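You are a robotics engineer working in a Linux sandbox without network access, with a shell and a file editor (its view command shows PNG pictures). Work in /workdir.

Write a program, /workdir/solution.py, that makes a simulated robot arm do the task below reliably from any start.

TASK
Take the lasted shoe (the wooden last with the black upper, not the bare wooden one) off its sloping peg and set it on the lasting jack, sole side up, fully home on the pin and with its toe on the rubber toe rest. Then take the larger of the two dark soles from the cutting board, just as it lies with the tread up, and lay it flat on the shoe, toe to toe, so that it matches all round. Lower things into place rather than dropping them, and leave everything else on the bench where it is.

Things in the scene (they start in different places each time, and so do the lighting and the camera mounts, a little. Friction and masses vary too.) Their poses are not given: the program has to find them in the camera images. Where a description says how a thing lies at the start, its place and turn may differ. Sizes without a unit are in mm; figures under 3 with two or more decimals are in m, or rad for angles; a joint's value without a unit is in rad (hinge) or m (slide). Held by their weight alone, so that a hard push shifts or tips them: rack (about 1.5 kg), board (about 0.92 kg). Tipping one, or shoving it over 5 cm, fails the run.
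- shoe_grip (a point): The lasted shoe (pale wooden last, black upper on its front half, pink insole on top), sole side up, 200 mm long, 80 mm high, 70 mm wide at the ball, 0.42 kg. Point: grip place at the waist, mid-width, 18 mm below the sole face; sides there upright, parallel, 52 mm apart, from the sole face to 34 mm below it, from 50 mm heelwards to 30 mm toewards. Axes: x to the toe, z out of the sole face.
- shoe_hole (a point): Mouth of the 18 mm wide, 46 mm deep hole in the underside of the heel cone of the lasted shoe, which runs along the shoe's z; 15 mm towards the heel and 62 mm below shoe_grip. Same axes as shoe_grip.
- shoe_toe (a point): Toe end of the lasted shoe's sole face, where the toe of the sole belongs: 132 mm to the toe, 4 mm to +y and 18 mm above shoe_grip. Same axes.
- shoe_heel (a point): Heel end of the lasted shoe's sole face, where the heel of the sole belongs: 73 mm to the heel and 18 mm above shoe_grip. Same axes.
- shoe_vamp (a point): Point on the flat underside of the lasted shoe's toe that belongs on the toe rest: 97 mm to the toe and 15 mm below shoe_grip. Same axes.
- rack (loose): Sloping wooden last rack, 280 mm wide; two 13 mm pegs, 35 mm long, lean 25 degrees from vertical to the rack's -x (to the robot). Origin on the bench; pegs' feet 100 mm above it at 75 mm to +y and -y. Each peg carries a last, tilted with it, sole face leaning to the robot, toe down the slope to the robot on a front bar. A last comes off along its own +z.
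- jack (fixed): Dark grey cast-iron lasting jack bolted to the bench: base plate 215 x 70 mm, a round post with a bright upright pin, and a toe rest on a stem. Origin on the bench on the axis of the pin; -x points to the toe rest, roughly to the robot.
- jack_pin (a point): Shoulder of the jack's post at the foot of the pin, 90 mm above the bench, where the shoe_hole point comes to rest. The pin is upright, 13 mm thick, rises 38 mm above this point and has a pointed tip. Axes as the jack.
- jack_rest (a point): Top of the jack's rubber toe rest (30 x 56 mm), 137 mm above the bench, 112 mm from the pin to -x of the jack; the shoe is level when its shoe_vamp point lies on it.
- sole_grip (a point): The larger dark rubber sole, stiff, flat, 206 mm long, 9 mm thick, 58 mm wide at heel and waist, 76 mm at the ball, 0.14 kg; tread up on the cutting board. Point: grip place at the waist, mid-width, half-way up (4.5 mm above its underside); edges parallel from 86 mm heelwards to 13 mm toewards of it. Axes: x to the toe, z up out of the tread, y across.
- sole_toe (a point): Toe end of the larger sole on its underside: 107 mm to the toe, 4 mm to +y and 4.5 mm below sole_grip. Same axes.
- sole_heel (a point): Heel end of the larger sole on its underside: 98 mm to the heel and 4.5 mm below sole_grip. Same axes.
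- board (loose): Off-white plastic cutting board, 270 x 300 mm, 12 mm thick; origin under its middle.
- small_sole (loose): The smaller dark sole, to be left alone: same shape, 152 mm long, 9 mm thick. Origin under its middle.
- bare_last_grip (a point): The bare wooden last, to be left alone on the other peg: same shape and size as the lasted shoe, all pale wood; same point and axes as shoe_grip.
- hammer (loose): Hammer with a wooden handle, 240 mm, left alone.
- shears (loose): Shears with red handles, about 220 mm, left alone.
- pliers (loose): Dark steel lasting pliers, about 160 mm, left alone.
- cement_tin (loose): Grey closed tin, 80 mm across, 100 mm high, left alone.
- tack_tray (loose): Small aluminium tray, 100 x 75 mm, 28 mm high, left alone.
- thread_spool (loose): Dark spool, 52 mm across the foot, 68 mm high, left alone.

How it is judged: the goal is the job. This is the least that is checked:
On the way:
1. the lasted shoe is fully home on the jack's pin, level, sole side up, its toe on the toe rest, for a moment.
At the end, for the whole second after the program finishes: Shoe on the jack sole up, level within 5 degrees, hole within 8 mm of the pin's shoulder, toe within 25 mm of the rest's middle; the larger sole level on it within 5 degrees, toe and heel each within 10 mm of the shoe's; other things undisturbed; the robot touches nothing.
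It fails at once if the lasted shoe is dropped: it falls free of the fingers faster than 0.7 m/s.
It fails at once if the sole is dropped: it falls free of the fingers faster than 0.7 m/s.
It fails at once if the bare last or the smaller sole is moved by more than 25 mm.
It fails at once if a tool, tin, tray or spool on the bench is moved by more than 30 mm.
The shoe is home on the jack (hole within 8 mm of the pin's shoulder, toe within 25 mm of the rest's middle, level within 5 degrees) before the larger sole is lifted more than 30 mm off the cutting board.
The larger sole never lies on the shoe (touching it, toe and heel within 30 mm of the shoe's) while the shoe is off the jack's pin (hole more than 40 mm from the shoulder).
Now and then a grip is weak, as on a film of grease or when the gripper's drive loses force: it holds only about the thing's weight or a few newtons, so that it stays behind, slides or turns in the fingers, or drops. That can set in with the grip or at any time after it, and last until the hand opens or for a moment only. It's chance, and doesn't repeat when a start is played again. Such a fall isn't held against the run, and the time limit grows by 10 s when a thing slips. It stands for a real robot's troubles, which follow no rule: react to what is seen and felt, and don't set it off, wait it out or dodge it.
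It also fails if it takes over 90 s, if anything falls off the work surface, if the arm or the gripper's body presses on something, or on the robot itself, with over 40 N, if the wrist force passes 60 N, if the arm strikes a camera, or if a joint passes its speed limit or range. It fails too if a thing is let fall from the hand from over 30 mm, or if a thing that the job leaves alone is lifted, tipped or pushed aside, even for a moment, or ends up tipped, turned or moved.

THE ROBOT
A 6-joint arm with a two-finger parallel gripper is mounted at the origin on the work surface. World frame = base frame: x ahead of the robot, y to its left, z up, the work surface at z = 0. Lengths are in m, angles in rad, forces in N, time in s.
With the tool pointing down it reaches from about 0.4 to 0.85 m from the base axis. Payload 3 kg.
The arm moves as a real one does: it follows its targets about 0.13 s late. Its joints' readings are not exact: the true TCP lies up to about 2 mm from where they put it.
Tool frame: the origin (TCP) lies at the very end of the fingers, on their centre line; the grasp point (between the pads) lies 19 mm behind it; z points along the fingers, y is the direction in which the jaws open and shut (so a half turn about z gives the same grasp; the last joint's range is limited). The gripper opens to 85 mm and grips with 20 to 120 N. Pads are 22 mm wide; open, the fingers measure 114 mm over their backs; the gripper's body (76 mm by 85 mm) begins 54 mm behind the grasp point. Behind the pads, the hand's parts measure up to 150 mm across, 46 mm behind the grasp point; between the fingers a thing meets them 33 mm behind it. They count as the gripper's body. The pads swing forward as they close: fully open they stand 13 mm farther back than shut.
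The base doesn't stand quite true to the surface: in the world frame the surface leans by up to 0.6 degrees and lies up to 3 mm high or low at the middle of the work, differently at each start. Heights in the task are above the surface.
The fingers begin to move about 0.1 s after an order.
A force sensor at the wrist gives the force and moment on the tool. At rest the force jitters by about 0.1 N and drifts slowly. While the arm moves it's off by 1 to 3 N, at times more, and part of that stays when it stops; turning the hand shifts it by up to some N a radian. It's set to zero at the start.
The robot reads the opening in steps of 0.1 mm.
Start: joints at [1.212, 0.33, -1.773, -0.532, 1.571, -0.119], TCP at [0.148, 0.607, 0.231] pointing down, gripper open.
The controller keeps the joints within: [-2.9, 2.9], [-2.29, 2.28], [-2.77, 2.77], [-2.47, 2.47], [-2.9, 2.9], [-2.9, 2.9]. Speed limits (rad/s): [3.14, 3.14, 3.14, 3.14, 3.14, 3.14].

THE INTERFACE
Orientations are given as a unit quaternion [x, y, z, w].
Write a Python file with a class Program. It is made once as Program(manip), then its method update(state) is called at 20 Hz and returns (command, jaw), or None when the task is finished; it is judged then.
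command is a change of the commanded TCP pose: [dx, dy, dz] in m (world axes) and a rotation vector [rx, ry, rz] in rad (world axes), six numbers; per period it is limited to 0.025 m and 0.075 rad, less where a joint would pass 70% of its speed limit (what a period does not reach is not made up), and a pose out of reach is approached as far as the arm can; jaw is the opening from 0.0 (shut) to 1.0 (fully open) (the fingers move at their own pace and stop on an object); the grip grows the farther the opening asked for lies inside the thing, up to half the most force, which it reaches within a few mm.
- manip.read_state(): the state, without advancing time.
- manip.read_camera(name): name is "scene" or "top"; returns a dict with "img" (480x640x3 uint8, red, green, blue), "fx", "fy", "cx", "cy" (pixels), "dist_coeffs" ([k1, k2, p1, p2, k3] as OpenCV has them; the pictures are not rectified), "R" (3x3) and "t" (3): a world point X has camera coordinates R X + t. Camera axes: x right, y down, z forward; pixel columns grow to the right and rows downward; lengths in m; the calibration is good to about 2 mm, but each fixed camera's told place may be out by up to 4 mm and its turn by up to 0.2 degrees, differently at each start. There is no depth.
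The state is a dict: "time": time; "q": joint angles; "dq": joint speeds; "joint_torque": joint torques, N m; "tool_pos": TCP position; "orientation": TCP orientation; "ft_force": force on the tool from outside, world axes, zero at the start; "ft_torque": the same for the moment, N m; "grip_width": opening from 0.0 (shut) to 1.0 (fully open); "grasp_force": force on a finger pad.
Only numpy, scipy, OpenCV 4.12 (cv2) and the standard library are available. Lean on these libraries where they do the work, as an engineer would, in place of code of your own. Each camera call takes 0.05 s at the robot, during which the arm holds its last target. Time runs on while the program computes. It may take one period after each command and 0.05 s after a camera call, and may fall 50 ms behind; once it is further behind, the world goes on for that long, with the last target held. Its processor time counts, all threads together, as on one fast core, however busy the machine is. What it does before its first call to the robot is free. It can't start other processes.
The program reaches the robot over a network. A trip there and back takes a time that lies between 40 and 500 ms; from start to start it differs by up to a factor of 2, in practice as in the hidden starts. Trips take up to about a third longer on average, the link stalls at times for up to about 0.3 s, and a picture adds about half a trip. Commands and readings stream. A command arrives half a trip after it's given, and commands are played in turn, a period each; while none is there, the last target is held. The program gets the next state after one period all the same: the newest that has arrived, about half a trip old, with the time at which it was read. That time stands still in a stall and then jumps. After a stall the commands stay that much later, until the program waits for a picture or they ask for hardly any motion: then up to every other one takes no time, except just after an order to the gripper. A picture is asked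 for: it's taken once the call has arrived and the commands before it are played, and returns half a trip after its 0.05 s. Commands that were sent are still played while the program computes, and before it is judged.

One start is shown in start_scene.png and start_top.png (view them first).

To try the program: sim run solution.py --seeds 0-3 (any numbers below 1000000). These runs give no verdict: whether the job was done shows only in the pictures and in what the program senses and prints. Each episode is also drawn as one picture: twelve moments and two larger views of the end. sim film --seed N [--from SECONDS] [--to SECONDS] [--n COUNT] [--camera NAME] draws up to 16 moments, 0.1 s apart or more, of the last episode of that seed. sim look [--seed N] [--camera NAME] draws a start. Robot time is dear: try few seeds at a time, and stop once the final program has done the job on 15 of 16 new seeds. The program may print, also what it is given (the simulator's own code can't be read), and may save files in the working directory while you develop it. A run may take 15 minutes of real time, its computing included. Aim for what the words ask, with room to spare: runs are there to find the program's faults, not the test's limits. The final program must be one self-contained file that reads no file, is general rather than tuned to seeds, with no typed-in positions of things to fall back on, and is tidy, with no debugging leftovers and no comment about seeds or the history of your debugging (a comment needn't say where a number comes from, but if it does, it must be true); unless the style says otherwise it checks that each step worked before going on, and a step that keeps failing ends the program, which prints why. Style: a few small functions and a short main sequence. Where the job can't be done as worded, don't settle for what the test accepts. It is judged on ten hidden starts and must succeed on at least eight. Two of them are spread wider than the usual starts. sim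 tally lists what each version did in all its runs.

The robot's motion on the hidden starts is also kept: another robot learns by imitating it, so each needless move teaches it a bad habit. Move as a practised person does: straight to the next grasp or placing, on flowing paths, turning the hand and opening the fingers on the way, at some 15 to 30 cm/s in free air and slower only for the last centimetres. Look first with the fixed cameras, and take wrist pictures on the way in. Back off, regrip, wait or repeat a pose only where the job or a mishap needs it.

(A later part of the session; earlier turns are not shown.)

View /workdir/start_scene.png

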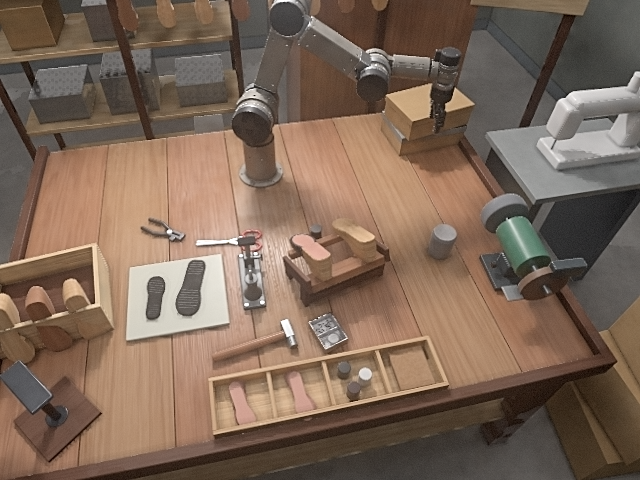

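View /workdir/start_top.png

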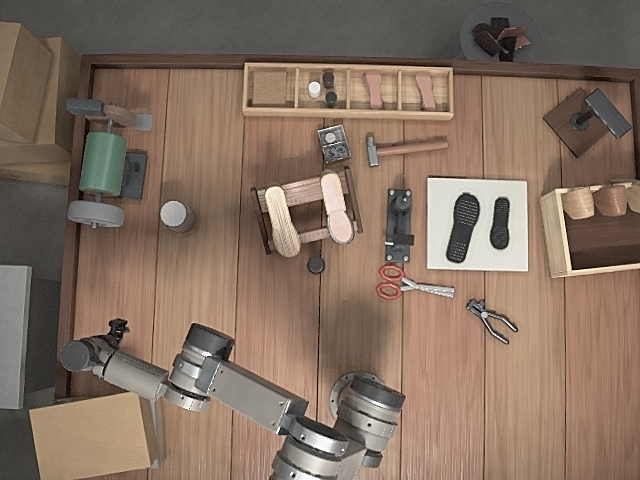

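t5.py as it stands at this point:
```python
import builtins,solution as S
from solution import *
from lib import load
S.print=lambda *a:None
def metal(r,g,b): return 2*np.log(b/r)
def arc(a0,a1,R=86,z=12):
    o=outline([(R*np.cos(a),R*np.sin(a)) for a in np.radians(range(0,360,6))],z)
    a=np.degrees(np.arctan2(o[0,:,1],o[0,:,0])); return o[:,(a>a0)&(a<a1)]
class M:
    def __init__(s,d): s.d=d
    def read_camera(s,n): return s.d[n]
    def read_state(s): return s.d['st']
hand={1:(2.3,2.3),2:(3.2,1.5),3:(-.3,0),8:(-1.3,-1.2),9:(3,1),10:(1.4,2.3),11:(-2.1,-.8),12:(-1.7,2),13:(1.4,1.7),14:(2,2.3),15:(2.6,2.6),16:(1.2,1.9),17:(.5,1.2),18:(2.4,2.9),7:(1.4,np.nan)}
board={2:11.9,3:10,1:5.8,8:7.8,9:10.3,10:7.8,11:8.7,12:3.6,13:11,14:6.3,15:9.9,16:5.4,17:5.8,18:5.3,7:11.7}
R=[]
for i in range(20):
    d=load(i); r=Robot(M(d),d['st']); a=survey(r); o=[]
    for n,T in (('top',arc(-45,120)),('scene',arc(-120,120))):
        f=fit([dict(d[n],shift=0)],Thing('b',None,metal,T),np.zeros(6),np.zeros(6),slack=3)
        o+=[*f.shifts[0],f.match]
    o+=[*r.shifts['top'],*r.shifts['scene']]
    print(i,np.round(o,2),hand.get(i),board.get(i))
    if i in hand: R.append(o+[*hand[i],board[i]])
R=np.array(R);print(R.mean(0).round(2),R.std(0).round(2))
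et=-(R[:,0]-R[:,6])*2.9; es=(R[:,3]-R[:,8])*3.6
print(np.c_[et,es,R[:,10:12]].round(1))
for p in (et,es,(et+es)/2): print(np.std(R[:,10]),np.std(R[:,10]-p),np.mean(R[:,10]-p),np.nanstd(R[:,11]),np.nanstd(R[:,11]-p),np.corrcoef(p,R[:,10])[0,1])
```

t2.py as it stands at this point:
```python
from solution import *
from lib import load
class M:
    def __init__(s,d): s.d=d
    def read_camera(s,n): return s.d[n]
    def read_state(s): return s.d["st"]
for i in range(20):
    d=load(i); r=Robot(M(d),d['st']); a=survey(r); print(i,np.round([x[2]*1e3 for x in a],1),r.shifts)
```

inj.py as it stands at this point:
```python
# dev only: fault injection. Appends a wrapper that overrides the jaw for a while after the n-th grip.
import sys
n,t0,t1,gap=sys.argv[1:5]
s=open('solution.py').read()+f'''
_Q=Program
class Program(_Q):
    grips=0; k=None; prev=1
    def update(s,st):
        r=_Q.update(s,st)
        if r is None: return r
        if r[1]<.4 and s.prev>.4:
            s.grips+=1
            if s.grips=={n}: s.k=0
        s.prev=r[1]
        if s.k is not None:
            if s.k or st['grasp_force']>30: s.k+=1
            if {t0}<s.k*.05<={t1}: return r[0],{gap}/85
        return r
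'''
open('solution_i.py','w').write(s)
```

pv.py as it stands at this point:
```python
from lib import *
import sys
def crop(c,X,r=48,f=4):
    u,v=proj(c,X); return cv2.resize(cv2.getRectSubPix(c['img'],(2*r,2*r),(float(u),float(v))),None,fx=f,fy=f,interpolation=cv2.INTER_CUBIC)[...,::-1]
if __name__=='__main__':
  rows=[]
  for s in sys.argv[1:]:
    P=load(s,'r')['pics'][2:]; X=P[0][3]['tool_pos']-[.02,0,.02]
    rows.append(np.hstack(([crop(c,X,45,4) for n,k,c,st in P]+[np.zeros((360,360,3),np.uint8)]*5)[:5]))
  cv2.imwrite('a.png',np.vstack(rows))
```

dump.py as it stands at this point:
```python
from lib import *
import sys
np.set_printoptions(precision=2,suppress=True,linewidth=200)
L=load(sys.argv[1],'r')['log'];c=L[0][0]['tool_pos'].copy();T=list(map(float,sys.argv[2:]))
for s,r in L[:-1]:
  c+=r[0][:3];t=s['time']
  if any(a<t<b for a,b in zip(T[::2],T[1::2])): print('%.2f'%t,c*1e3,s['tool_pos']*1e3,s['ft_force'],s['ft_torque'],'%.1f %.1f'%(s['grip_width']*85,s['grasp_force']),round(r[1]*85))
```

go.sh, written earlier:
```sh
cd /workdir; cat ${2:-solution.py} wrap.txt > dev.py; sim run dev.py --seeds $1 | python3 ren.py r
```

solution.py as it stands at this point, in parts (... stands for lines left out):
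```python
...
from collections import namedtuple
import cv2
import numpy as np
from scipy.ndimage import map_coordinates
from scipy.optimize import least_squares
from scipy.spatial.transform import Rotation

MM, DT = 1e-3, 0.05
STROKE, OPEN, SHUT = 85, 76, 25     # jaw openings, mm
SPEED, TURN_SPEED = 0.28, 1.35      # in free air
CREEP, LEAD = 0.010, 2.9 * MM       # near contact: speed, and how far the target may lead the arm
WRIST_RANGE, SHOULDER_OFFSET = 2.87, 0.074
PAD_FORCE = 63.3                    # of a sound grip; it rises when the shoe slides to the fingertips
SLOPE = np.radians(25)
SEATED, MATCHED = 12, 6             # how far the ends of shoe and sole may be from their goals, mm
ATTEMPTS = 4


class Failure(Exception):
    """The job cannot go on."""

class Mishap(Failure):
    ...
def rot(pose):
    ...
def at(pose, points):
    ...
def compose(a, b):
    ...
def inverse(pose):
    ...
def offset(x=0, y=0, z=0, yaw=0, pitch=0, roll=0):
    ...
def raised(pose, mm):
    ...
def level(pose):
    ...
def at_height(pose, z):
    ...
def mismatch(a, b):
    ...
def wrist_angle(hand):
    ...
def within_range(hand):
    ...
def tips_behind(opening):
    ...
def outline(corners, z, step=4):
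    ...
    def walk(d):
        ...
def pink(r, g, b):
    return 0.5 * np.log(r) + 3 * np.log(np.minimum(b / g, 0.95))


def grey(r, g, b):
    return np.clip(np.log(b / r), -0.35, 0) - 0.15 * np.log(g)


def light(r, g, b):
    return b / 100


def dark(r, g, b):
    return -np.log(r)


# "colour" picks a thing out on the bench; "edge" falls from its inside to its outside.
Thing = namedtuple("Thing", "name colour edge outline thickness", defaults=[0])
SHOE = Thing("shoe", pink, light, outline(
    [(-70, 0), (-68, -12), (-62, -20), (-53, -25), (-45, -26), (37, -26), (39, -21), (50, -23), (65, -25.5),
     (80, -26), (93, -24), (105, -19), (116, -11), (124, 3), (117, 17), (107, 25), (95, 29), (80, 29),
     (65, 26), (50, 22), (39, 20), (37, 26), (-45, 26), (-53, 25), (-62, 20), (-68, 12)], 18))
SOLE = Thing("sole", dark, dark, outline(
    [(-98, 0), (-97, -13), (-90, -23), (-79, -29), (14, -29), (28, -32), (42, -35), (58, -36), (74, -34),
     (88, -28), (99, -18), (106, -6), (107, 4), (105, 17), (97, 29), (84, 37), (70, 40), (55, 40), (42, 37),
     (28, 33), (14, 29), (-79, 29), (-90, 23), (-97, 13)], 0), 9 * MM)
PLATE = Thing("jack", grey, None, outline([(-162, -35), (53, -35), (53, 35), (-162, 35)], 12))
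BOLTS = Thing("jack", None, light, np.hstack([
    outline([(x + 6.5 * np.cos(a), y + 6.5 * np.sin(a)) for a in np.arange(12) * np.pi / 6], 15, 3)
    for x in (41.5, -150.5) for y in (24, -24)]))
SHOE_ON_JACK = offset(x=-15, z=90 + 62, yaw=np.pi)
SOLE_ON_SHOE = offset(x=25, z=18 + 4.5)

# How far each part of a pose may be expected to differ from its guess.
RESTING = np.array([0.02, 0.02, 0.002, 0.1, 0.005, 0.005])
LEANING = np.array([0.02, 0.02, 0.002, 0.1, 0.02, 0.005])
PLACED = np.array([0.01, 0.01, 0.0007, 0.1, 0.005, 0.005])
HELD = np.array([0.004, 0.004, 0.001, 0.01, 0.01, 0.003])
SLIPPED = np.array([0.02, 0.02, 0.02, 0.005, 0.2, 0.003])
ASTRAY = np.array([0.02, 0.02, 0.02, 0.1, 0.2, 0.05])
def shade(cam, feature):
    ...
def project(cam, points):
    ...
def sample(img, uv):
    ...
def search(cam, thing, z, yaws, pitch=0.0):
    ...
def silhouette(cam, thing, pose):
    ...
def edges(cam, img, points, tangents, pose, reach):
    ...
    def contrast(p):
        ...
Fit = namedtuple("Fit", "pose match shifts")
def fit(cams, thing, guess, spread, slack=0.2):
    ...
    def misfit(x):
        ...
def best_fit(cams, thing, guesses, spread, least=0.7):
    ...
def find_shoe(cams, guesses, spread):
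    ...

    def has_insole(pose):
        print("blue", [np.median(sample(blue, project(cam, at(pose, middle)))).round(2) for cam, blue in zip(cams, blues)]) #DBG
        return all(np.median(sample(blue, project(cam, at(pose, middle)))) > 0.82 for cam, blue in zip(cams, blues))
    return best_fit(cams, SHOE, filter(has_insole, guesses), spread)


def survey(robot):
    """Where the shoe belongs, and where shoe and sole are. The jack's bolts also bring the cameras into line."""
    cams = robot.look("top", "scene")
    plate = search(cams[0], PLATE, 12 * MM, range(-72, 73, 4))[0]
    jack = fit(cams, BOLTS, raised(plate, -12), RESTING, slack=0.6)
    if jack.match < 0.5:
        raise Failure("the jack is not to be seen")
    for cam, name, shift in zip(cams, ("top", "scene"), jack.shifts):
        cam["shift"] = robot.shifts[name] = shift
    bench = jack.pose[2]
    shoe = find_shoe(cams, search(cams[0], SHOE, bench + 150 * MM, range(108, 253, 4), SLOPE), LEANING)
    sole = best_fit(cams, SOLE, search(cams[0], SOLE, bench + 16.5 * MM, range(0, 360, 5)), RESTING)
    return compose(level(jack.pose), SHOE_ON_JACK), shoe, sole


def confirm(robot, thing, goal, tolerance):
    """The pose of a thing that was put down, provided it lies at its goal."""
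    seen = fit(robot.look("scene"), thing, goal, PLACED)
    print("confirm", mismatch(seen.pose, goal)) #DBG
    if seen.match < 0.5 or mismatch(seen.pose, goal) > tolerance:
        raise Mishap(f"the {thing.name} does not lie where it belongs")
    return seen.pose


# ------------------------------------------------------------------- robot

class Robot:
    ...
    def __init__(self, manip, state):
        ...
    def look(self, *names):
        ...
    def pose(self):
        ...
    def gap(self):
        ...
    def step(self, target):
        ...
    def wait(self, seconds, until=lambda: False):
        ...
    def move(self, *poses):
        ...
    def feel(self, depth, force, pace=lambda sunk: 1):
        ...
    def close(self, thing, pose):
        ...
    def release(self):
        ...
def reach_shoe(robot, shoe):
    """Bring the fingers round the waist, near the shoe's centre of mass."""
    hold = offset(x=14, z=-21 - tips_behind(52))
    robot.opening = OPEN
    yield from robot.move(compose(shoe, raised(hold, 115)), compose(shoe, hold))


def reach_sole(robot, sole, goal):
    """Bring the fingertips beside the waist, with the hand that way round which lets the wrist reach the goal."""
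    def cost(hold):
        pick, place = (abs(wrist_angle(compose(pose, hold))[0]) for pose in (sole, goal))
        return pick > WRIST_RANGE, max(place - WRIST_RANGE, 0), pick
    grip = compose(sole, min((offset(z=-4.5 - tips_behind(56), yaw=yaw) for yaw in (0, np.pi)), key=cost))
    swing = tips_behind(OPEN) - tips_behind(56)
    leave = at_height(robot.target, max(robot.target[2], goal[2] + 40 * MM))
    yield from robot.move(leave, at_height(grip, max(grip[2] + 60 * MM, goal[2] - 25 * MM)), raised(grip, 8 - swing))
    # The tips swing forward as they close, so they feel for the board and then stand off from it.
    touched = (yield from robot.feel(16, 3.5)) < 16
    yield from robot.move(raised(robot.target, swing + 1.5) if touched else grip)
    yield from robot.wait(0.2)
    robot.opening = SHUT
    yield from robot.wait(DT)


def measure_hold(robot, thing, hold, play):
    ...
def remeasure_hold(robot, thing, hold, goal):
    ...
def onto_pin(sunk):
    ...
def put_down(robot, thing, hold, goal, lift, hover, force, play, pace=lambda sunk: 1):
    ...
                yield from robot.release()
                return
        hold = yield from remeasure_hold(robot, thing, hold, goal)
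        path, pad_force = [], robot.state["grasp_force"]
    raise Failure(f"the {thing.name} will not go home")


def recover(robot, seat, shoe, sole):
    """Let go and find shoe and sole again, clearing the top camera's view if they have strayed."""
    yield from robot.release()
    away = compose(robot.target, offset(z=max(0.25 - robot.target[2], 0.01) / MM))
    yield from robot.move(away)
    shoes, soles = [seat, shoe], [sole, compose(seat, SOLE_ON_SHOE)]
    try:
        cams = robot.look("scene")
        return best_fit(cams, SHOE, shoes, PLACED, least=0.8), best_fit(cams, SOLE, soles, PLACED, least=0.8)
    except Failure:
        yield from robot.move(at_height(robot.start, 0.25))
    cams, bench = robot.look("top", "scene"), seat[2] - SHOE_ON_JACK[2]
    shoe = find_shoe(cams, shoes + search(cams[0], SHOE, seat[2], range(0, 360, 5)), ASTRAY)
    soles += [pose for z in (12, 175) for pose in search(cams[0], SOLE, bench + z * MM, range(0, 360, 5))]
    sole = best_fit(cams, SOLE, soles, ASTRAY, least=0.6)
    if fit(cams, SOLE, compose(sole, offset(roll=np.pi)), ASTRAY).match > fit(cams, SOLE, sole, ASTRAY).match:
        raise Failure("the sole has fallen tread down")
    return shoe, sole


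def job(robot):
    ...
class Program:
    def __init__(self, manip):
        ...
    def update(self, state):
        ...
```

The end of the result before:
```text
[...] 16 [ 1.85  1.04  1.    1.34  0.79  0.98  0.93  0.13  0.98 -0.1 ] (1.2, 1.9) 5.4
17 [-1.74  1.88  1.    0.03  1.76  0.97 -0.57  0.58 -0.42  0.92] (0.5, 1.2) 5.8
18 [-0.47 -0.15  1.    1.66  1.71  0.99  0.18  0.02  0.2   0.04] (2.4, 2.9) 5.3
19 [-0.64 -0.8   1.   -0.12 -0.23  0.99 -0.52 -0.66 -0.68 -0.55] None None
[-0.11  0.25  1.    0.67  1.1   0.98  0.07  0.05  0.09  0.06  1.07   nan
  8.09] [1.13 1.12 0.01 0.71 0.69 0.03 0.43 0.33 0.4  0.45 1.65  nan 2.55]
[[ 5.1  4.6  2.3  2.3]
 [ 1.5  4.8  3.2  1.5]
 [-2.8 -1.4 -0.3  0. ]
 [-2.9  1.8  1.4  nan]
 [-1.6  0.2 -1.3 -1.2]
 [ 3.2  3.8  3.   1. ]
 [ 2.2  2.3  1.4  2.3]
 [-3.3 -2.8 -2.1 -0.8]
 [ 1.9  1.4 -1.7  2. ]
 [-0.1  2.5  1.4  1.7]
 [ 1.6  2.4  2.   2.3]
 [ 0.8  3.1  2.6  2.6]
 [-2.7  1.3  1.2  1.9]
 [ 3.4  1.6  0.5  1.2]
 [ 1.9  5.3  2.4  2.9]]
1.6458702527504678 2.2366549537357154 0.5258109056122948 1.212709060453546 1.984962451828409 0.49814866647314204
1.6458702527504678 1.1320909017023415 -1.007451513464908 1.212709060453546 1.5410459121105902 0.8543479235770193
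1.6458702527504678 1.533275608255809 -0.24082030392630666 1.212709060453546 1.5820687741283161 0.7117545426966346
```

```bash
cd /workdir; cat >> t5.py <<'E'
print('---')
for gain,zz in ((0,12),(.4,8),(.6,8),(.8,8),(.6,5),(1,8)):
  A=[]
  for i in hand:
    d=load(i); r=Robot(M(d),d['st']); a=survey(r); old=r.shifts['scene']
    r=Robot(M(d),d['st']); cams=[]
    for n,T in (('top',arc(-45,120)),('scene',arc(-120,120,z=zz))):
        f=fit([dict(d[n],shift=0)],Thing('b',None,metal,T),np.zeros(6),np.zeros(6),slack=3); cams.append(dict(d[n],shift=gain*f.shifts[0]))
    j=fit(cams,BOLTS,raised(search(cams[0],PLATE,.012,range(-72,73,4))[0],-12),RESTING,.6)
    dl=(compose(level(j.pose),SHOE_ON_JACK)-a[0])[:3]*1e3
    A.append([hand[i][0]+dl[1],hand[i][1]+dl[1],board[i]+dl[2],*dl])
  print(gain,zz,np.nanmean(A,0).round(2),np.nanstd(A,0).round(2))
E
python3 t5.py | sed -n '/---/,$p'
```

```text
---
0 12 [1.07 1.41 8.09 0.   0.   0.  ] [1.65 1.21 2.55 0.   0.   0.  ]
0.4 8 [ 0.76  1.05  8.28 -0.05 -0.31  0.19] [1.31 0.96 2.22 0.97 0.88 0.47]
0.6 8 [ 0.54  0.8   8.38 -0.07 -0.52  0.29] [1.27 1.03 2.08 1.46 1.26 0.66]
0.8 8 [ 0.37  0.62  8.5  -0.13 -0.69  0.41] [1.39 1.29 1.97 1.98 1.7  0.85]
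0.6 5 [ 0.5   0.78  8.09  0.32 -0.57  0.  ] [1.26 1.04 2.09 1.47 1.27 0.66]
1 8 [ 0.21  0.42  8.61 -0.15 -0.85  0.52] [1.64 1.63 1.86 2.47 2.14 1.08]
```

```bash
cd /workdir; python3 - <<'E'
s=open('solution.py').read()
def rep(a,b):
    global s
    assert s.count(a)==1,(a,s.count(a)); s=s.replace(a,b)
def between(a,b,new):
    global s
    i=s.index(a); j=s.index(b,i); s=s[:i]+new+s[j:]
rep('def pink(','''def circle(x, y, radius):
    return [(x + radius * np.cos(a), y + radius * np.sin(a)) for a in np.radians(range(0, 360, 6))]


def pink(''')
rep('def light(','''def metal(r, g, b):
    return 2 * np.log(b / r)


def light(''')
between('BOLTS = Thing','SHOE_ON_JACK =','''BOLTS = Thing("jack", None, light, np.hstack([outline(circle(x, y, 6.5), 16.5, step=3)
                                              for x in (41.5, -150.5) for y in (24, -24)]))
FLANGE = Thing("robot's base", None, metal, outline(circle(0, 0, 86), 8))
''')
between('def survey(','def confirm(','''def survey(robot):
    """Where the shoe belongs, and where shoe and sole are.

    The robot's base flange and the jack's bolts also show most of each camera's mounting error."""
    cams = robot.look("top", "scene")
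    for cam in cams:
        flange = fit([cam], FLANGE, np.zeros(6), 0, slack=3)
        cam["shift"] = 0.6 * flange.shifts[0] * (flange.match > 0.35)
    plate = search(cams[0], PLATE, 12 * MM, range(-72, 73, 4))[0]
    jack = fit(cams, BOLTS, raised(plate, -12), RESTING, slack=0.6)
    if jack.match < 0.5:
        raise Failure("the jack is not to be seen")
    for cam, name, shift in zip(cams, ("top", "scene"), jack.shifts):
        cam["shift"] = robot.shifts[name] = cam["shift"] + shift
    bench = jack.pose[2]
    shoe = find_shoe(cams, search(cams[0], SHOE, bench + 150 * MM, range(108, 253, 4), SLOPE), LEANING)
    sole = best_fit(cams, SOLE, search(cams[0], SOLE, bench + 16.5 * MM, range(0, 360, 5)), RESTING)
    return compose(level(jack.pose), SHOE_ON_JACK), shoe, sole


''')
rep('''compose(shoe, hold))
''','''compose(shoe, hold))
    yield from robot.wait(0.1)
''')
rep('max(grip[2] + 60 * MM, goal[2] - 25 * MM)','max(grip[2] + 60 * MM, leave[2] - 65 * MM)')
rep('hover=42','hover=43')
rep('SEATED, MATCHED = 12, 6 ','SEATED, MATCHED = 12, 7 ')
between('def recover(','def job(','''def find_strays(robot, seat, shoes, soles):
    """Clear the top camera's view and search the bench for shoe and sole."""
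    yield from robot.move(at_height(robot.start, 0.28))
    cams, bench = robot.look("top", "scene"), seat[2] - SHOE_ON_JACK[2]
    shoe = find_shoe(cams, shoes + search(cams[0], SHOE, seat[2], range(0, 360, 5)), ASTRAY)
    soles = soles + [pose for z in (12, 175) for pose in search(cams[0], SOLE, bench + z * MM, range(0, 360, 5))]
    sole = best_fit(cams, SOLE, soles, ASTRAY, least=0.6)
    if fit(cams, SOLE, compose(sole, offset(roll=np.pi)), ASTRAY).match > fit(cams, SOLE, sole, ASTRAY).match + 0.03:
        raise Failure("the sole has fallen tread down")
    beside = at(compose(inverse(sole), seat), SHOE.outline[0]) / MM
    if np.any((abs(beside[:, 0]) < 42) & (abs(beside[:, 1]) < 72) & (beside[:, 2] > 50)):
        raise Failure("the sole has fallen too near the jack for the hand")
    return shoe, sole


def recover(robot, seat, shoe, sole):
    """Let go, draw back, and find shoe and sole again."""
    yield from robot.release()
    yield from robot.move(compose(robot.target, offset(z=max(250 - robot.target[2] / MM, 10))))
    cams, shoes, soles = robot.look("scene"), [shoe, seat], [sole, compose(seat, SOLE_ON_SHOE)]
    try:
        found = best_fit(cams, SHOE, shoes, PLACED, least=0.75), best_fit(cams, SOLE, soles, PLACED, least=0.75)
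    except Failure:
        found = yield from find_strays(robot, seat, shoes, soles)
    # A thing that stayed behind has been centred by the jaws, so the same grip fits it best.
    return [old if mismatch(old, new) < 8 else new for old, new in zip((shoe, sole), found)]


''')
open('solution.py','w').write(s)
E
python3 t2.py | sed 's/array//g;s/np.float32//g' | awk '/^fit/{sub(/\[[^\]]*\]/,"");printf "%s| ",$0; next}/^blue/{next}{print}' | cut -c1-60,60-270 | sed 's/fit //g'
G() { grep -v -e '^ *\[' -e 'fit jack' -e blue -e "robot's" -e printed; }
python3 inj.py 2 1.3 1.7 61; bash go.sh 4 solution_i.py | G
sed 's/^WRIST_RANGE, SHOULDER_OFFSET = 2.87/WRIST_RANGE, SHOULDER_OFFSET = 2.58/' solution.py > solution_w.py; bash go.sh 8 solution_w.py | G
```

```text
robot's base 1  [0.54]| robot's base 1  [0.69]| jack 2  [1.   0.75]| shoe 2  [0.98 0.99]| sole 2  [1. 1.]| 0 [153.8 152.6  17.8] {'top': ([-0.47520264, -1.07397585]), 'scene': ([ 0.26762489, -2.23885747])}
robot's base 1  [0.47]| robot's base 1  [0.73]| jack 2  [1. 1.]| shoe 2  [0.9  0.97]| sole 2  [1. 1.]| 1 [151.  147.3  14.8] {'top': ([-1.91529087,  1.30043593]), 'scene': ([-0.03637259,  0.47995427])}
robot's base 1  [0.51]| robot's base 1  [0.76]| jack 2  [1.   0.79]| shoe 2  [0.89 0.98]| sole 2  [1. 1.]| 2 [152.3 150.9  16.5] {'top': ([ 0.15483871, -1.28942303]), 'scene': ([ 1.15362919, -0.12745347])}
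robot's base 1  [0.51]| robot's base 1  [0.72]| jack 2  [1.   0.73]| shoe 2  [0.9  0.91]| sole 2  [0.98 1.  ]| 3 [151.9 149.4  16.1] {'top': ([0.82177826, 0.02932353]), 'scene': ([0.02903999, 0.62970307])}
robot's base 1  [0.52]| robot's base 1  [0.74]| jack 2  [1.   0.84]| shoe 2  [0.94 1.  ]| sole 2  [0.99 1.  ]| 4 [152.9 150.7  16.9] {'top': ([0.33525356, 0.87065939]), 'scene': ([-0.17584257, -1.42142465])}
robot's base 1  [0.53]| robot's base 1  [0.68]| jack 2  [1. 1.]| shoe 2  [1. 1.]| sole 2  [1. 1.]| 5 [151.8 151.3  13.6] {'top': ([-0.42094969,  0.34597331]), 'scene': ([-0.36940402, -0.16664644])}
robot's base 1  [0.5]| robot's base 1  [0.72]| jack 2  [1.   0.93]| shoe 2  [0.94 0.93]| sole 2  [1. 1.]| 6 [152.2 148.9  16.7] {'top': ([1.19274057, 0.64721256]), 'scene': ([-0.21152731, -0.04835624])}
robot's base 1  [0.51]| robot's base 1  [0.73]| jack 2  [1.   0.77]| shoe 2  [0.87 0.88]| sole 2  [1. 1.]| 7 [152.7 151.   16.3] {'top': ([ 0.63637881, -0.28043662]), 'scene': ([ 0.20123996, -0.828171  ])}
robot's base 1  [0.53]| robot's base 1  [0.69]| jack 2  [1.   0.95]| shoe 2  [0.9  0.98]| sole 2  [0.98 0.99]| 8 [151.5 146.9  15.7] {'top': ([0.25138727, 0.4447773 ]), 'scene': ([-0.01517703,  0.97600721])}
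robot's base 1  [0.51]| robot's base 1  [0.7]| jack 2  [1.   0.91]| shoe 2  [0.98 0.98]| sole 2  [0.99 1.  ]| 9 [152.6 149.6  17.3] {'top': ([-0.22077888, -0.92325801]), 'scene': ([ 0.98582057, -0.68208264])}
robot's base 1  [0.52]| robot's base 1  [0.72]| jack 2  [0.95 0.93]| shoe 2  [0.63 0.95]| shoe 2  [0.25 0.32]| sole 2  [1. 1.]| 10 [151.8 150.3  15.6] {'top': ([0.18368983, 0.5994071 ]), 'scene': ([1.08907232, 0.31276434])}
robot's base 1  [0.51]| robot's base 1  [0.69]| jack 2  [1. 1.]| shoe 2  [0.99 0.97]| sole 2  [0.98 1.  ]| 11 [151.8 147.1  16.9] {'top': ([0.27587226, 1.29139998]), 'scene': ([-0.90890602, -0.17790136])}
robot's base 1  [0.52]| robot's base 1  [0.65]| jack 2  [1.   0.88]| shoe 2  [0.96 0.89]| sole 2  [1. 1.]| 12 [151.9 148.5  17.1] {'top': ([-0.59756384, -0.07857211]), 'scene': ([0.03347018, 0.98534421])}
robot's base 1  [0.52]| robot's base 1  [0.74]| jack 2  [1.   0.77]| shoe 2  [0.99 0.97]| sole 2  [1. 1.]| 13 [152.2 149.6  17.4] {'top': ([-0.28781119, -0.52009017]), 'scene': ([-0.00566502, -0.05847384])}
robot's base 1  [0.53]| robot's base 1  [0.73]| jack 2  [1.   0.84]| shoe 2  [0.91 0.8 ]| sole 2  [0.98 1.  ]| 14 [152.2 148.4  17.7] {'top': ([-0.26638594,  0.48678403]), 'scene': ([ 0.38264852, -0.05903441])}
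robot's base 1  [0.51]| robot's base 1  [0.75]| jack 2  [1.   0.71]| shoe 2  [0.96 0.96]| sole 2  [1. 1.]| 15 [151.2 148.4  13.7] {'top': ([-0.40601021,  0.70266162]), 'scene': ([0.30343996, 0.56852966])}
robot's base 1  [0.52]| robot's base 1  [0.74]| jack 2  [1.   0.82]| shoe 2  [1.   0.97]| sole 2  [1. 1.]| 16 [152.3 149.   18.1] {'top': ([1.45905418, 0.70918352]), 'scene': ([ 1.16868278, -0.08840903])}
robot's base 1  [0.53]| robot's base 1  [0.7]| jack 2  [1.   0.75]| shoe 2  [0.98 0.99]| sole 2  [1. 1.]| 17 [150.9 148.7  13.2] {'top': ([-1.34939013,  1.48321714]), 'scene': ([-0.27997762,  0.99046935])}
robot's base 1  [0.5]| robot's base 1  [0.73]| jack 2  [1. 1.]| shoe 2  [1.   0.97]| sole 2  [1. 1.]| 18 [152.2 148.6  15.8] {'top': ([-0.32261485, -0.05342213]), 'scene': ([0.96507138, 0.4770156 ])}
robot's base 1  [0.51]| robot's base 1  [0.74]| jack 2  [1.   0.91]| shoe 2  [0.97 0.95]| sole 2  [1. 1.]| 19 [152.4 150.9  16.7] {'top': ([-0.77407309, -0.66317449]), 'scene': ([-0.55495981, -0.7449655 ])}
seed 4: ran (18.72 s, 0.97 s of it while the program computed)
  peaks (forces smoothed over 0.04 s; joint_speed as a share of its limit): {'wrist_N': 8.28, 'joint_speed': 0.4}
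    fit shoe 2 [-12.   -5.4  -0.1   1.8  -0.5  -0. ] [0.94 1.  ]
    fit sole 2 [-1.1  2.1 -0.4 -0.7 -0.  -0. ] [0.99 1.  ]
    grip 4.9 51.11147540983607 62.75192141532898
    Trying again: the shoe slipped out of the fingers.
    fit shoe 1 [ 0.8  2.1  0.   0.7 -0.  -0. ] [0.91]
    fit shoe 1 [  7.5 -13.4  -0.    1.3   0.   -0. ] [0.35]
    fit sole 1 [ 0.6  0.4  0.   0.1 -0.1 -0. ] [1.]
    grip 9.45 51.11147540983607 62.68287777900696
    Trying again: the shoe slipped out of the fingers.
    fit shoe 1 [  1.9 -11.   -0.   -0.    0.   -0. ] [0.13]
    fit shoe 1 [ 10.4 -11.6  -0.   -0.7   0.   -0. ] [0.31]
    fit shoe 2 [ -8.9  10.9 -37.9  -1.7  -2.1   0.3] [0.28 0.18]
    fit shoe 2 [-6.8 11.  53.9  0.8  2.5  0.8] [0.42 0.18]
    fit shoe 2 [-2.3  2.   0.5  0.6  2.  -1.3] [0.43 0.33]
    fit shoe 2 [-4.3  2.6 -2.5 -0.7  7.3  0.9] [0.54 0.05]
    Giving up: the shoe is not to be seen where the hand can take it.
seed 4 drawn, picture: /workdir/pics/film_37_4.png
1 run
seed 8: ran (38.82 s, 0.94 s of it while the program computed)
  peaks (forces smoothed over 0.04 s; joint_speed as a share of its limit): {'wrist_N': 30.32, 'joint_speed': 0.49}
    fit shoe 2 [-12.9  -5.3  -2.6   2.1  -0.7  -0. ] [0.9  0.98]
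    fit sole 2 [ 1.1 -1.  -0.3  1.3  0.  -0. ] [0.98 0.99]
    grip 4.7083 51.2418618266979 63.297497034072876
    fit shoe 1 [-0.5 -0.9  0.  -0.   0.  -0. ] [0.72]
    feel 12.4167 52 44.98545487738181 [-2.34090371  1.7885286   8.6215762 ]
    feel 17.1167 16 7.845260053667202 [-3.02233309  4.0271013  11.8419209 ]
    fit shoe 1 [ 4.2 -0.4  0.  -1.  -0.1 -0. ] [0.82]
    confirm 4.7487905806065696
    grip 18.1167 55.54461358313818 63.02435874938965
    Trying again: the sole slipped out of the fingers.
    fit shoe 1 [-1.3  1.9  0.  -0.5 -0.   0. ] [0.12]
    fit shoe 1 [ 3.6 -1.8  0.  -2.1 -0.1  0. ] [0.8]
    fit sole 1 [ 1.5  0.2  0.   0.   0.1 -0. ] [0.99]
    feel 23.7333 16 7.7504127045090465 [-0.91553364  0.58068     3.92389087]
    fit shoe 1 [ 4.2 -0.4  0.  -1.  -0.  -0. ] [0.79]
    confirm 4.832099390474176
    grip 24.7333 55.54461358313818 62.41924166679382
    fit sole 1 [ 3.6  0.9 -0.2 -0.  -0.1  0. ] [0.96]
    feel 30.4583 15 6.489040368805182 [-2.90833399 -0.21237819  5.94841095]
    fit sole 1 [ 6.2 -5.1 -0.  -0.2  0.   0. ] [0.46]
    confirm 8.318452559413766
    Trying again: the sole does not lie where it belongs.
    fit shoe 1 [-0.1 -2.2  0.   2.  -0.  -0. ] [0.4]
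    fit shoe 1 [ 3.8 -4.3 -0.   0.6 -0.  -0. ] [0.37]
    fit shoe 2 [ 9.5 -2.6 11.8  1.5  0.1 -0.4] [0.18 0.4 ]
    fit shoe 2 [ 7.2 -5.4  6.4  0.1 -0.3 -0.7] [0.18 0.34]
    fit shoe 2 [-1.1  7.1 -5.4  1.1  4.7 -2. ] [0.56 0.04]
    fit shoe 2 [ 5.7  7.2 -3.7  3.7  1.5 -3.2] [0.53 0.04]
    Giving up: the shoe is not to be seen where the hand can take it.
seed 8 drawn, picture: /workdir/pics/film_38_8.png
1 run
```

```bash
cd /workdir; python3 pv.py 8; python3 - <<'E'
from pv import *
P=load(8,'r')['pics'][2:]; X=P[0][3]['tool_pos']-[.02,0,.04]
I=[crop(c,X,45,4) for n,k,c,st in P][-5:]
cv2.imwrite('a.png',np.hstack(I))
E
python3 dump.py 8 18 19.4 30.2 31.3;python3 dump.py 4 4.8 5.9; cp data/r4.pkl data/fall4.pkl; cp data/r8.pkl data/lay8.pkl
```

View /workdir/a.png

View /workdir/pics/film_37_4.png

```text
18.07 [ 523.08 -289.04    8.09] [ 523.43 -289.16    8.6 ] [-0.75  6.53 -0.19] [ 0.01 -0.01 -0.05] 60.9 0.0 25
18.12 [ 523.08 -289.04    8.24] [ 523.71 -289.35    9.16] [ 2.11  5.04 11.48] [-0.12 -0.27 -0.22] 55.5 63.0 25
18.18 [ 523.08 -289.04    8.97] [ 523.71 -289.36    9.36] [-4.52  8.82  9.54] [ 0.51  0.66 -0.12] 55.2 61.3 25
18.23 [ 523.08 -289.04   10.82] [ 523.72 -289.36    9.37] [-4.84  8.6   9.15] [ 0.48  0.72 -0.12] 55.2 61.3 25
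18.27 [ 523.08 -289.04   14.38] [ 523.72 -289.36    9.38] [-4.73  8.84  9.19] [ 0.5   0.7  -0.14] 55.2 61.3 25
18.32 [ 523.08 -289.04   20.07] [ 523.69 -289.34    9.33] [-0.53  6.33 -1.01] [-0.01  0.01 -0.05] 55.0 64.1 25
18.37 [ 523.08 -289.04   28.02] [ 523.69 -289.34    9.33] [-0.6   6.43 -0.77] [-0.01 -0.01 -0.06] 56.3 25.6 25
18.42 [ 523.08 -289.04   38.1 ] [ 523.47 -289.19    9.14] [-1.08  5.99 -1.34] [-0.06  0.03 -0.05] 57.4 7.6 25
18.47 [ 523.08 -289.04   49.88] [ 523.49 -289.19    9.9 ] [-1.25  6.28 -1.14] [ 0.04  0.   -0.05] 57.5 4.9 25
18.51 [ 523.08 -289.04   62.8 ] [ 523.7  -289.34   11.52] [-1.48  6.73 -0.53] [ 0.11 -0.02 -0.06] 57.5 4.0 25
18.57 [ 523.08 -289.04   76.28] [ 524.17 -289.7    16.41] [0.   6.28 0.41] [-0.01  0.   -0.05] 56.5 0.0 25
18.62 [ 523.08 -289.04   89.92] [ 524.05 -289.61   20.79] [ 0.32  6.31 -0.48] [ 0.01  0.02 -0.07] 50.2 0.0 25
18.68 [ 523.08 -289.04   89.92] [ 523.98 -289.55   29.24] [ 0.33  7.28 -1.43] [-0.    0.   -0.06] 41.3 0.0 76
18.72 [ 523.08 -289.04   89.92] [ 524.04 -289.6    36.96] [-0.22  5.42 -1.11] [ 0.01  0.   -0.05] 34.8 0.0 76
18.77 [ 523.08 -289.04   89.92] [ 524.16 -289.69   49.7 ] [1.05 5.29 0.22] [-0.01 -0.02 -0.06] 26.1 0.0 76
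18.82 [ 523.08 -289.04   89.92] [ 523.84 -289.46   61.57] [1.   6.06 0.61] [-0.01 -0.02 -0.05] 25.0 0.0 76
18.87 [ 523.08 -289.04   89.92] [ 523.17 -288.96   71.39] [-0.01  5.66  1.95] [ 0.01  0.   -0.06] 25.0 0.0 76
18.92 [ 523.08 -289.04   89.92] [ 522.4  -288.39   80.23] [-1.02  7.38  0.87] [ 0.01  0.01 -0.06] 25.0 0.0 76
18.97 [ 523.08 -289.04   89.92] [ 521.91 -288.04   85.05] [-0.74  6.64  1.21] [ 0.01  0.01 -0.06] 30.9 0.0 76
19.02 [ 523.08 -289.04   89.92] [ 521.56 -287.79   87.14] [-1.23  6.09  1.29] [-0.01  0.   -0.06] 38.2 0.0 76
19.07 [ 523.08 -289.04   89.92] [ 521.26 -287.57   87.93] [-1.15  6.35  0.64] [ 0.01 -0.   -0.05] 46.8 0.0 76
19.12 [ 523.08 -289.04   89.92] [ 521.22 -287.54   88.19] [-1.02  6.52  0.12] [ 0.01 -0.   -0.06] 54.2 0.0 76
19.18 [ 523.08 -289.04   90.07] [ 521.51 -288.1    88.75] [-1.14  6.56 -0.07] [-0.02 -0.01 -0.05] 61.5 0.0 76
19.22 [ 523.08 -289.04   90.78] [ 521.71 -288.51   89.11] [-0.97  6.63 -0.11] [-0.   -0.01 -0.06] 67.4 0.0 76
19.27 [ 523.08 -289.04   92.59] [ 521.94 -288.82   89.44] [-0.77  6.56 -0.05] [-0.    0.   -0.07] 75.1 0.0 76
19.32 [ 523.08 -289.04   96.08] [ 522.12 -288.97   89.66] [-0.55  6.43 -0.23] [ 0.    0.01 -0.06] 76.0 0.0 76
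19.37 [ 523.08 -289.04  101.64] [ 522.24 -289.05   89.8 ] [-0.66  6.74  0.09] [ 0.01  0.01 -0.06] 76.0 0.0 76
30.22 [512.1  -83.45 166.31] [512.18 -83.39 169.21] [ 6.8   3.09 -1.2 ] [ 0.   -0.02  0.09] 54.9 63.5 25
30.27 [512.1  -83.45 165.93] [512.18 -83.4  168.83] [ 6.73  3.06 -1.31] [-0.   -0.01  0.1 ] 54.9 63.5 25
30.32 [512.1  -83.45 165.57] [512.2  -83.41 168.47] [ 6.56  3.18 -0.61] [ 0.03 -0.01  0.08] 54.9 63.5 25
30.37 [512.1  -83.45 165.23] [512.21 -83.41 168.13] [ 6.79  3.23 -0.52] [ 0.02 -0.02  0.1 ] 54.9 63.5 25
30.42 [512.1  -83.45 164.9 ] [512.23 -83.41 167.8 ] [ 6.92  3.44 -0.02] [ 0.04 -0.    0.09] 54.9 63.6 25
30.46 [512.1  -83.45 167.63] [512.33 -83.47 167.63] [3.74 2.98 4.68] [-0.2   0.59  0.03] 54.9 64.1 25
30.50 [512.1  -83.45 167.63] [512.5  -83.52 167.57] [2.96 3.04 7.55] [-0.16  0.74  0.01] 54.9 64.4 76
30.57 [512.1  -83.45 167.63] [512.81 -83.61 167.51] [ 2.31  4.03 11.68] [ 0.07  0.93 -0.01] 54.9 64.9 76
30.61 [512.1  -83.45 167.63] [513.01 -83.67 167.48] [ 1.72  4.42 14.28] [ 0.1   1.02 -0.02] 54.9 65.2 76
30.66 [512.1  -83.45 167.63] [513.19 -83.73 167.46] [ 2.24  4.19 13.66] [ 0.08  0.95 -0.01] 54.9 65.2 76
30.71 [512.1  -83.45 167.63] [513.19 -83.73 167.47] [ 1.88  4.43 13.68] [ 0.08  0.99 -0.01] 54.9 65.2 76
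30.77 [512.1  -83.45 167.63] [513.15 -83.7  167.4 ] [7.77 3.55 0.87] [ 0.06 -0.02  0.09] 55.5 45.7 76
30.81 [512.1  -83.45 167.72] [513.13 -83.69 167.37] [6.4  3.54 0.03] [0.01 0.01 0.08] 60.8 0.0 76
30.86 [512.1  -83.45 168.11] [513.08 -83.69 167.32] [ 6.84  3.24 -0.15] [ 0.01 -0.01  0.1 ] 67.8 0.0 76
30.90 [512.1  -83.45 169.13] [512.63 -83.54 166.84] [ 6.63  3.05 -0.06] [ 0.01 -0.    0.1 ] 73.5 0.0 76
30.97 [512.1  -83.45 171.09] [512.09 -83.37 166.26] [ 6.73  3.36 -0.06] [0.   0.01 0.09] 76.0 0.0 76
31.01 [512.1  -83.45 174.22] [511.88 -83.31 166.04] [ 6.66  3.18 -0.25] [ 0.01 -0.01  0.1 ] 76.0 0.0 76
31.07 [512.1  -83.45 178.59] [511.62 -83.22 165.77] [6.88 3.19 0.14] [-0.01  0.    0.08] 76.0 0.0 76
31.12 [512.1  -83.45 184.13] [511.36 -83.14 165.79] [6.84 3.19 0.32] [-0.01 -0.01  0.08] 76.0 0.0 76
31.17 [512.1  -83.45 190.61] [511.02 -83.04 166.32] [ 7.33  3.38 -0.33] [ 0.01 -0.01  0.09] 76.0 0.0 76
31.22 [512.1  -83.45 197.72] [510.33 -82.82 167.09] [ 6.93  3.16 -0.17] [-0.   -0.02  0.09] 76.0 0.0 76
31.27 [512.1  -83.45 205.13] [509.64 -82.61 168.59] [ 6.26  3.06 -0.95] [-0.    0.02  0.11] 76.0 0.0 76
4.84 [599.77 257.75 122.26] [600.24 257.11 122.93] [-0.53  2.47 -0.6 ] [-0.03  0.3   0.01] 58.4 0.0 25
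4.90 [599.72 257.73 122.38] [600.26 257.42 123.18] [ 1.34  5.89 -2.94] [0.23 0.24 0.23] 51.1 62.8 25
4.95 [599.48 257.64 122.94] [600.24 257.52 123.21] [-0.55  2.1  -2.71] [-0.24  0.38  0.  ] 51.1 62.9 25
4.99 [598.88 257.39 124.4 ] [600.2  257.6  123.21] [-0.5   1.64 -2.42] [-0.29  0.36 -0.02] 51.1 62.8 25
5.04 [597.72 256.91 127.19] [600.17 257.68 123.21] [-0.43  1.68 -2.55] [-0.29  0.34 -0.02] 51.1 62.9 25
5.09 [595.86 256.15 131.65] [600.15 257.77 123.24] [ 0.17  2.88 -1.33] [-0.04  0.2  -0.08] 51.1 62.7 25
5.15 [593.27 255.08 137.89] [600.12 257.81 123.22] [ 0.73  3.25 -2.35] [-0.01  0.16 -0.09] 51.4 46.4 25
5.20 [589.98 253.73 145.79] [600.09 257.87 123.22] [ 0.26  2.4  -2.22] [-0.08  0.22 -0.08] 51.6 18.0 25
5.25 [586.14 252.15 155.03] [600.09 257.88 123.22] [ 0.29  2.27 -2.05] [-0.11  0.22 -0.1 ] 51.6 15.5 25
5.30 [581.93 250.42 165.15] [600.09 257.89 123.22] [ 0.25  2.2  -2.04] [-0.13  0.2  -0.08] 51.6 15.2 25
5.35 [577.53 248.61 175.73] [600.09 257.89 123.22] [ 0.34  2.12 -1.94] [-0.13  0.2  -0.09] 51.6 15.1 25
5.40 [573.08 246.79 186.42] [600.09 257.88 123.22] [ 0.27  2.23 -2.04] [-0.12  0.2  -0.09] 51.6 15.1 25
5.45 [568.63 244.96 197.12] [600.16 257.91 123.6 ] [-1.2   2.04 -5.07] [-0.14  0.44 -0.07] 51.6 15.1 25
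5.49 [564.21 243.   207.69] [600.31 257.96 126.35] [ 0.62  2.43 -2.95] [-0.06  0.28 -0.06] 51.6 14.3 25
5.55 [559.9  240.57 217.82] [598.46 257.4  130.77] [ 0.59  1.89 -3.34] [-0.25  0.22 -0.1 ] 51.6 12.0 25
5.60 [555.79 237.2  227.06] [596.   256.63 136.06] [ 1.25  2.24 -2.51] [-0.27  0.21 -0.1 ] 51.6 9.8 25
5.65 [551.99 232.39 234.96] [593.1  255.79 143.16] [ 0.64  2.8  -2.01] [-0.25  0.21 -0.09] 51.6 7.7 25
5.69 [548.57 225.82 241.2 ] [590.25 254.98 150.11] [ 1.12  0.91 -1.46] [-0.21  0.22 -0.07] 51.4 12.2 25
5.75 [545.57 217.35 245.66] [585.72 253.71 161.02] [ 1.05  2.46 -0.1 ] [-0.02  0.31  0.01] 49.3 0.0 25
5.79 [542.96 207.1  248.45] [582.26 252.73 169.52] [-0.44  2.27  0.66] [-0.02  0.3   0.02] 43.0 0.0 25
5.85 [542.96 207.1  248.45] [577.16 251.28 181.8 ] [-2.36  1.71 -1.94] [-0.04  0.3   0.02] 33.9 0.0 76
5.89 [542.96 207.1  248.45] [573.4  250.21 190.68] [-1.31  1.26 -1.31] [-0.03  0.31  0.02] 27.3 0.0 76
```

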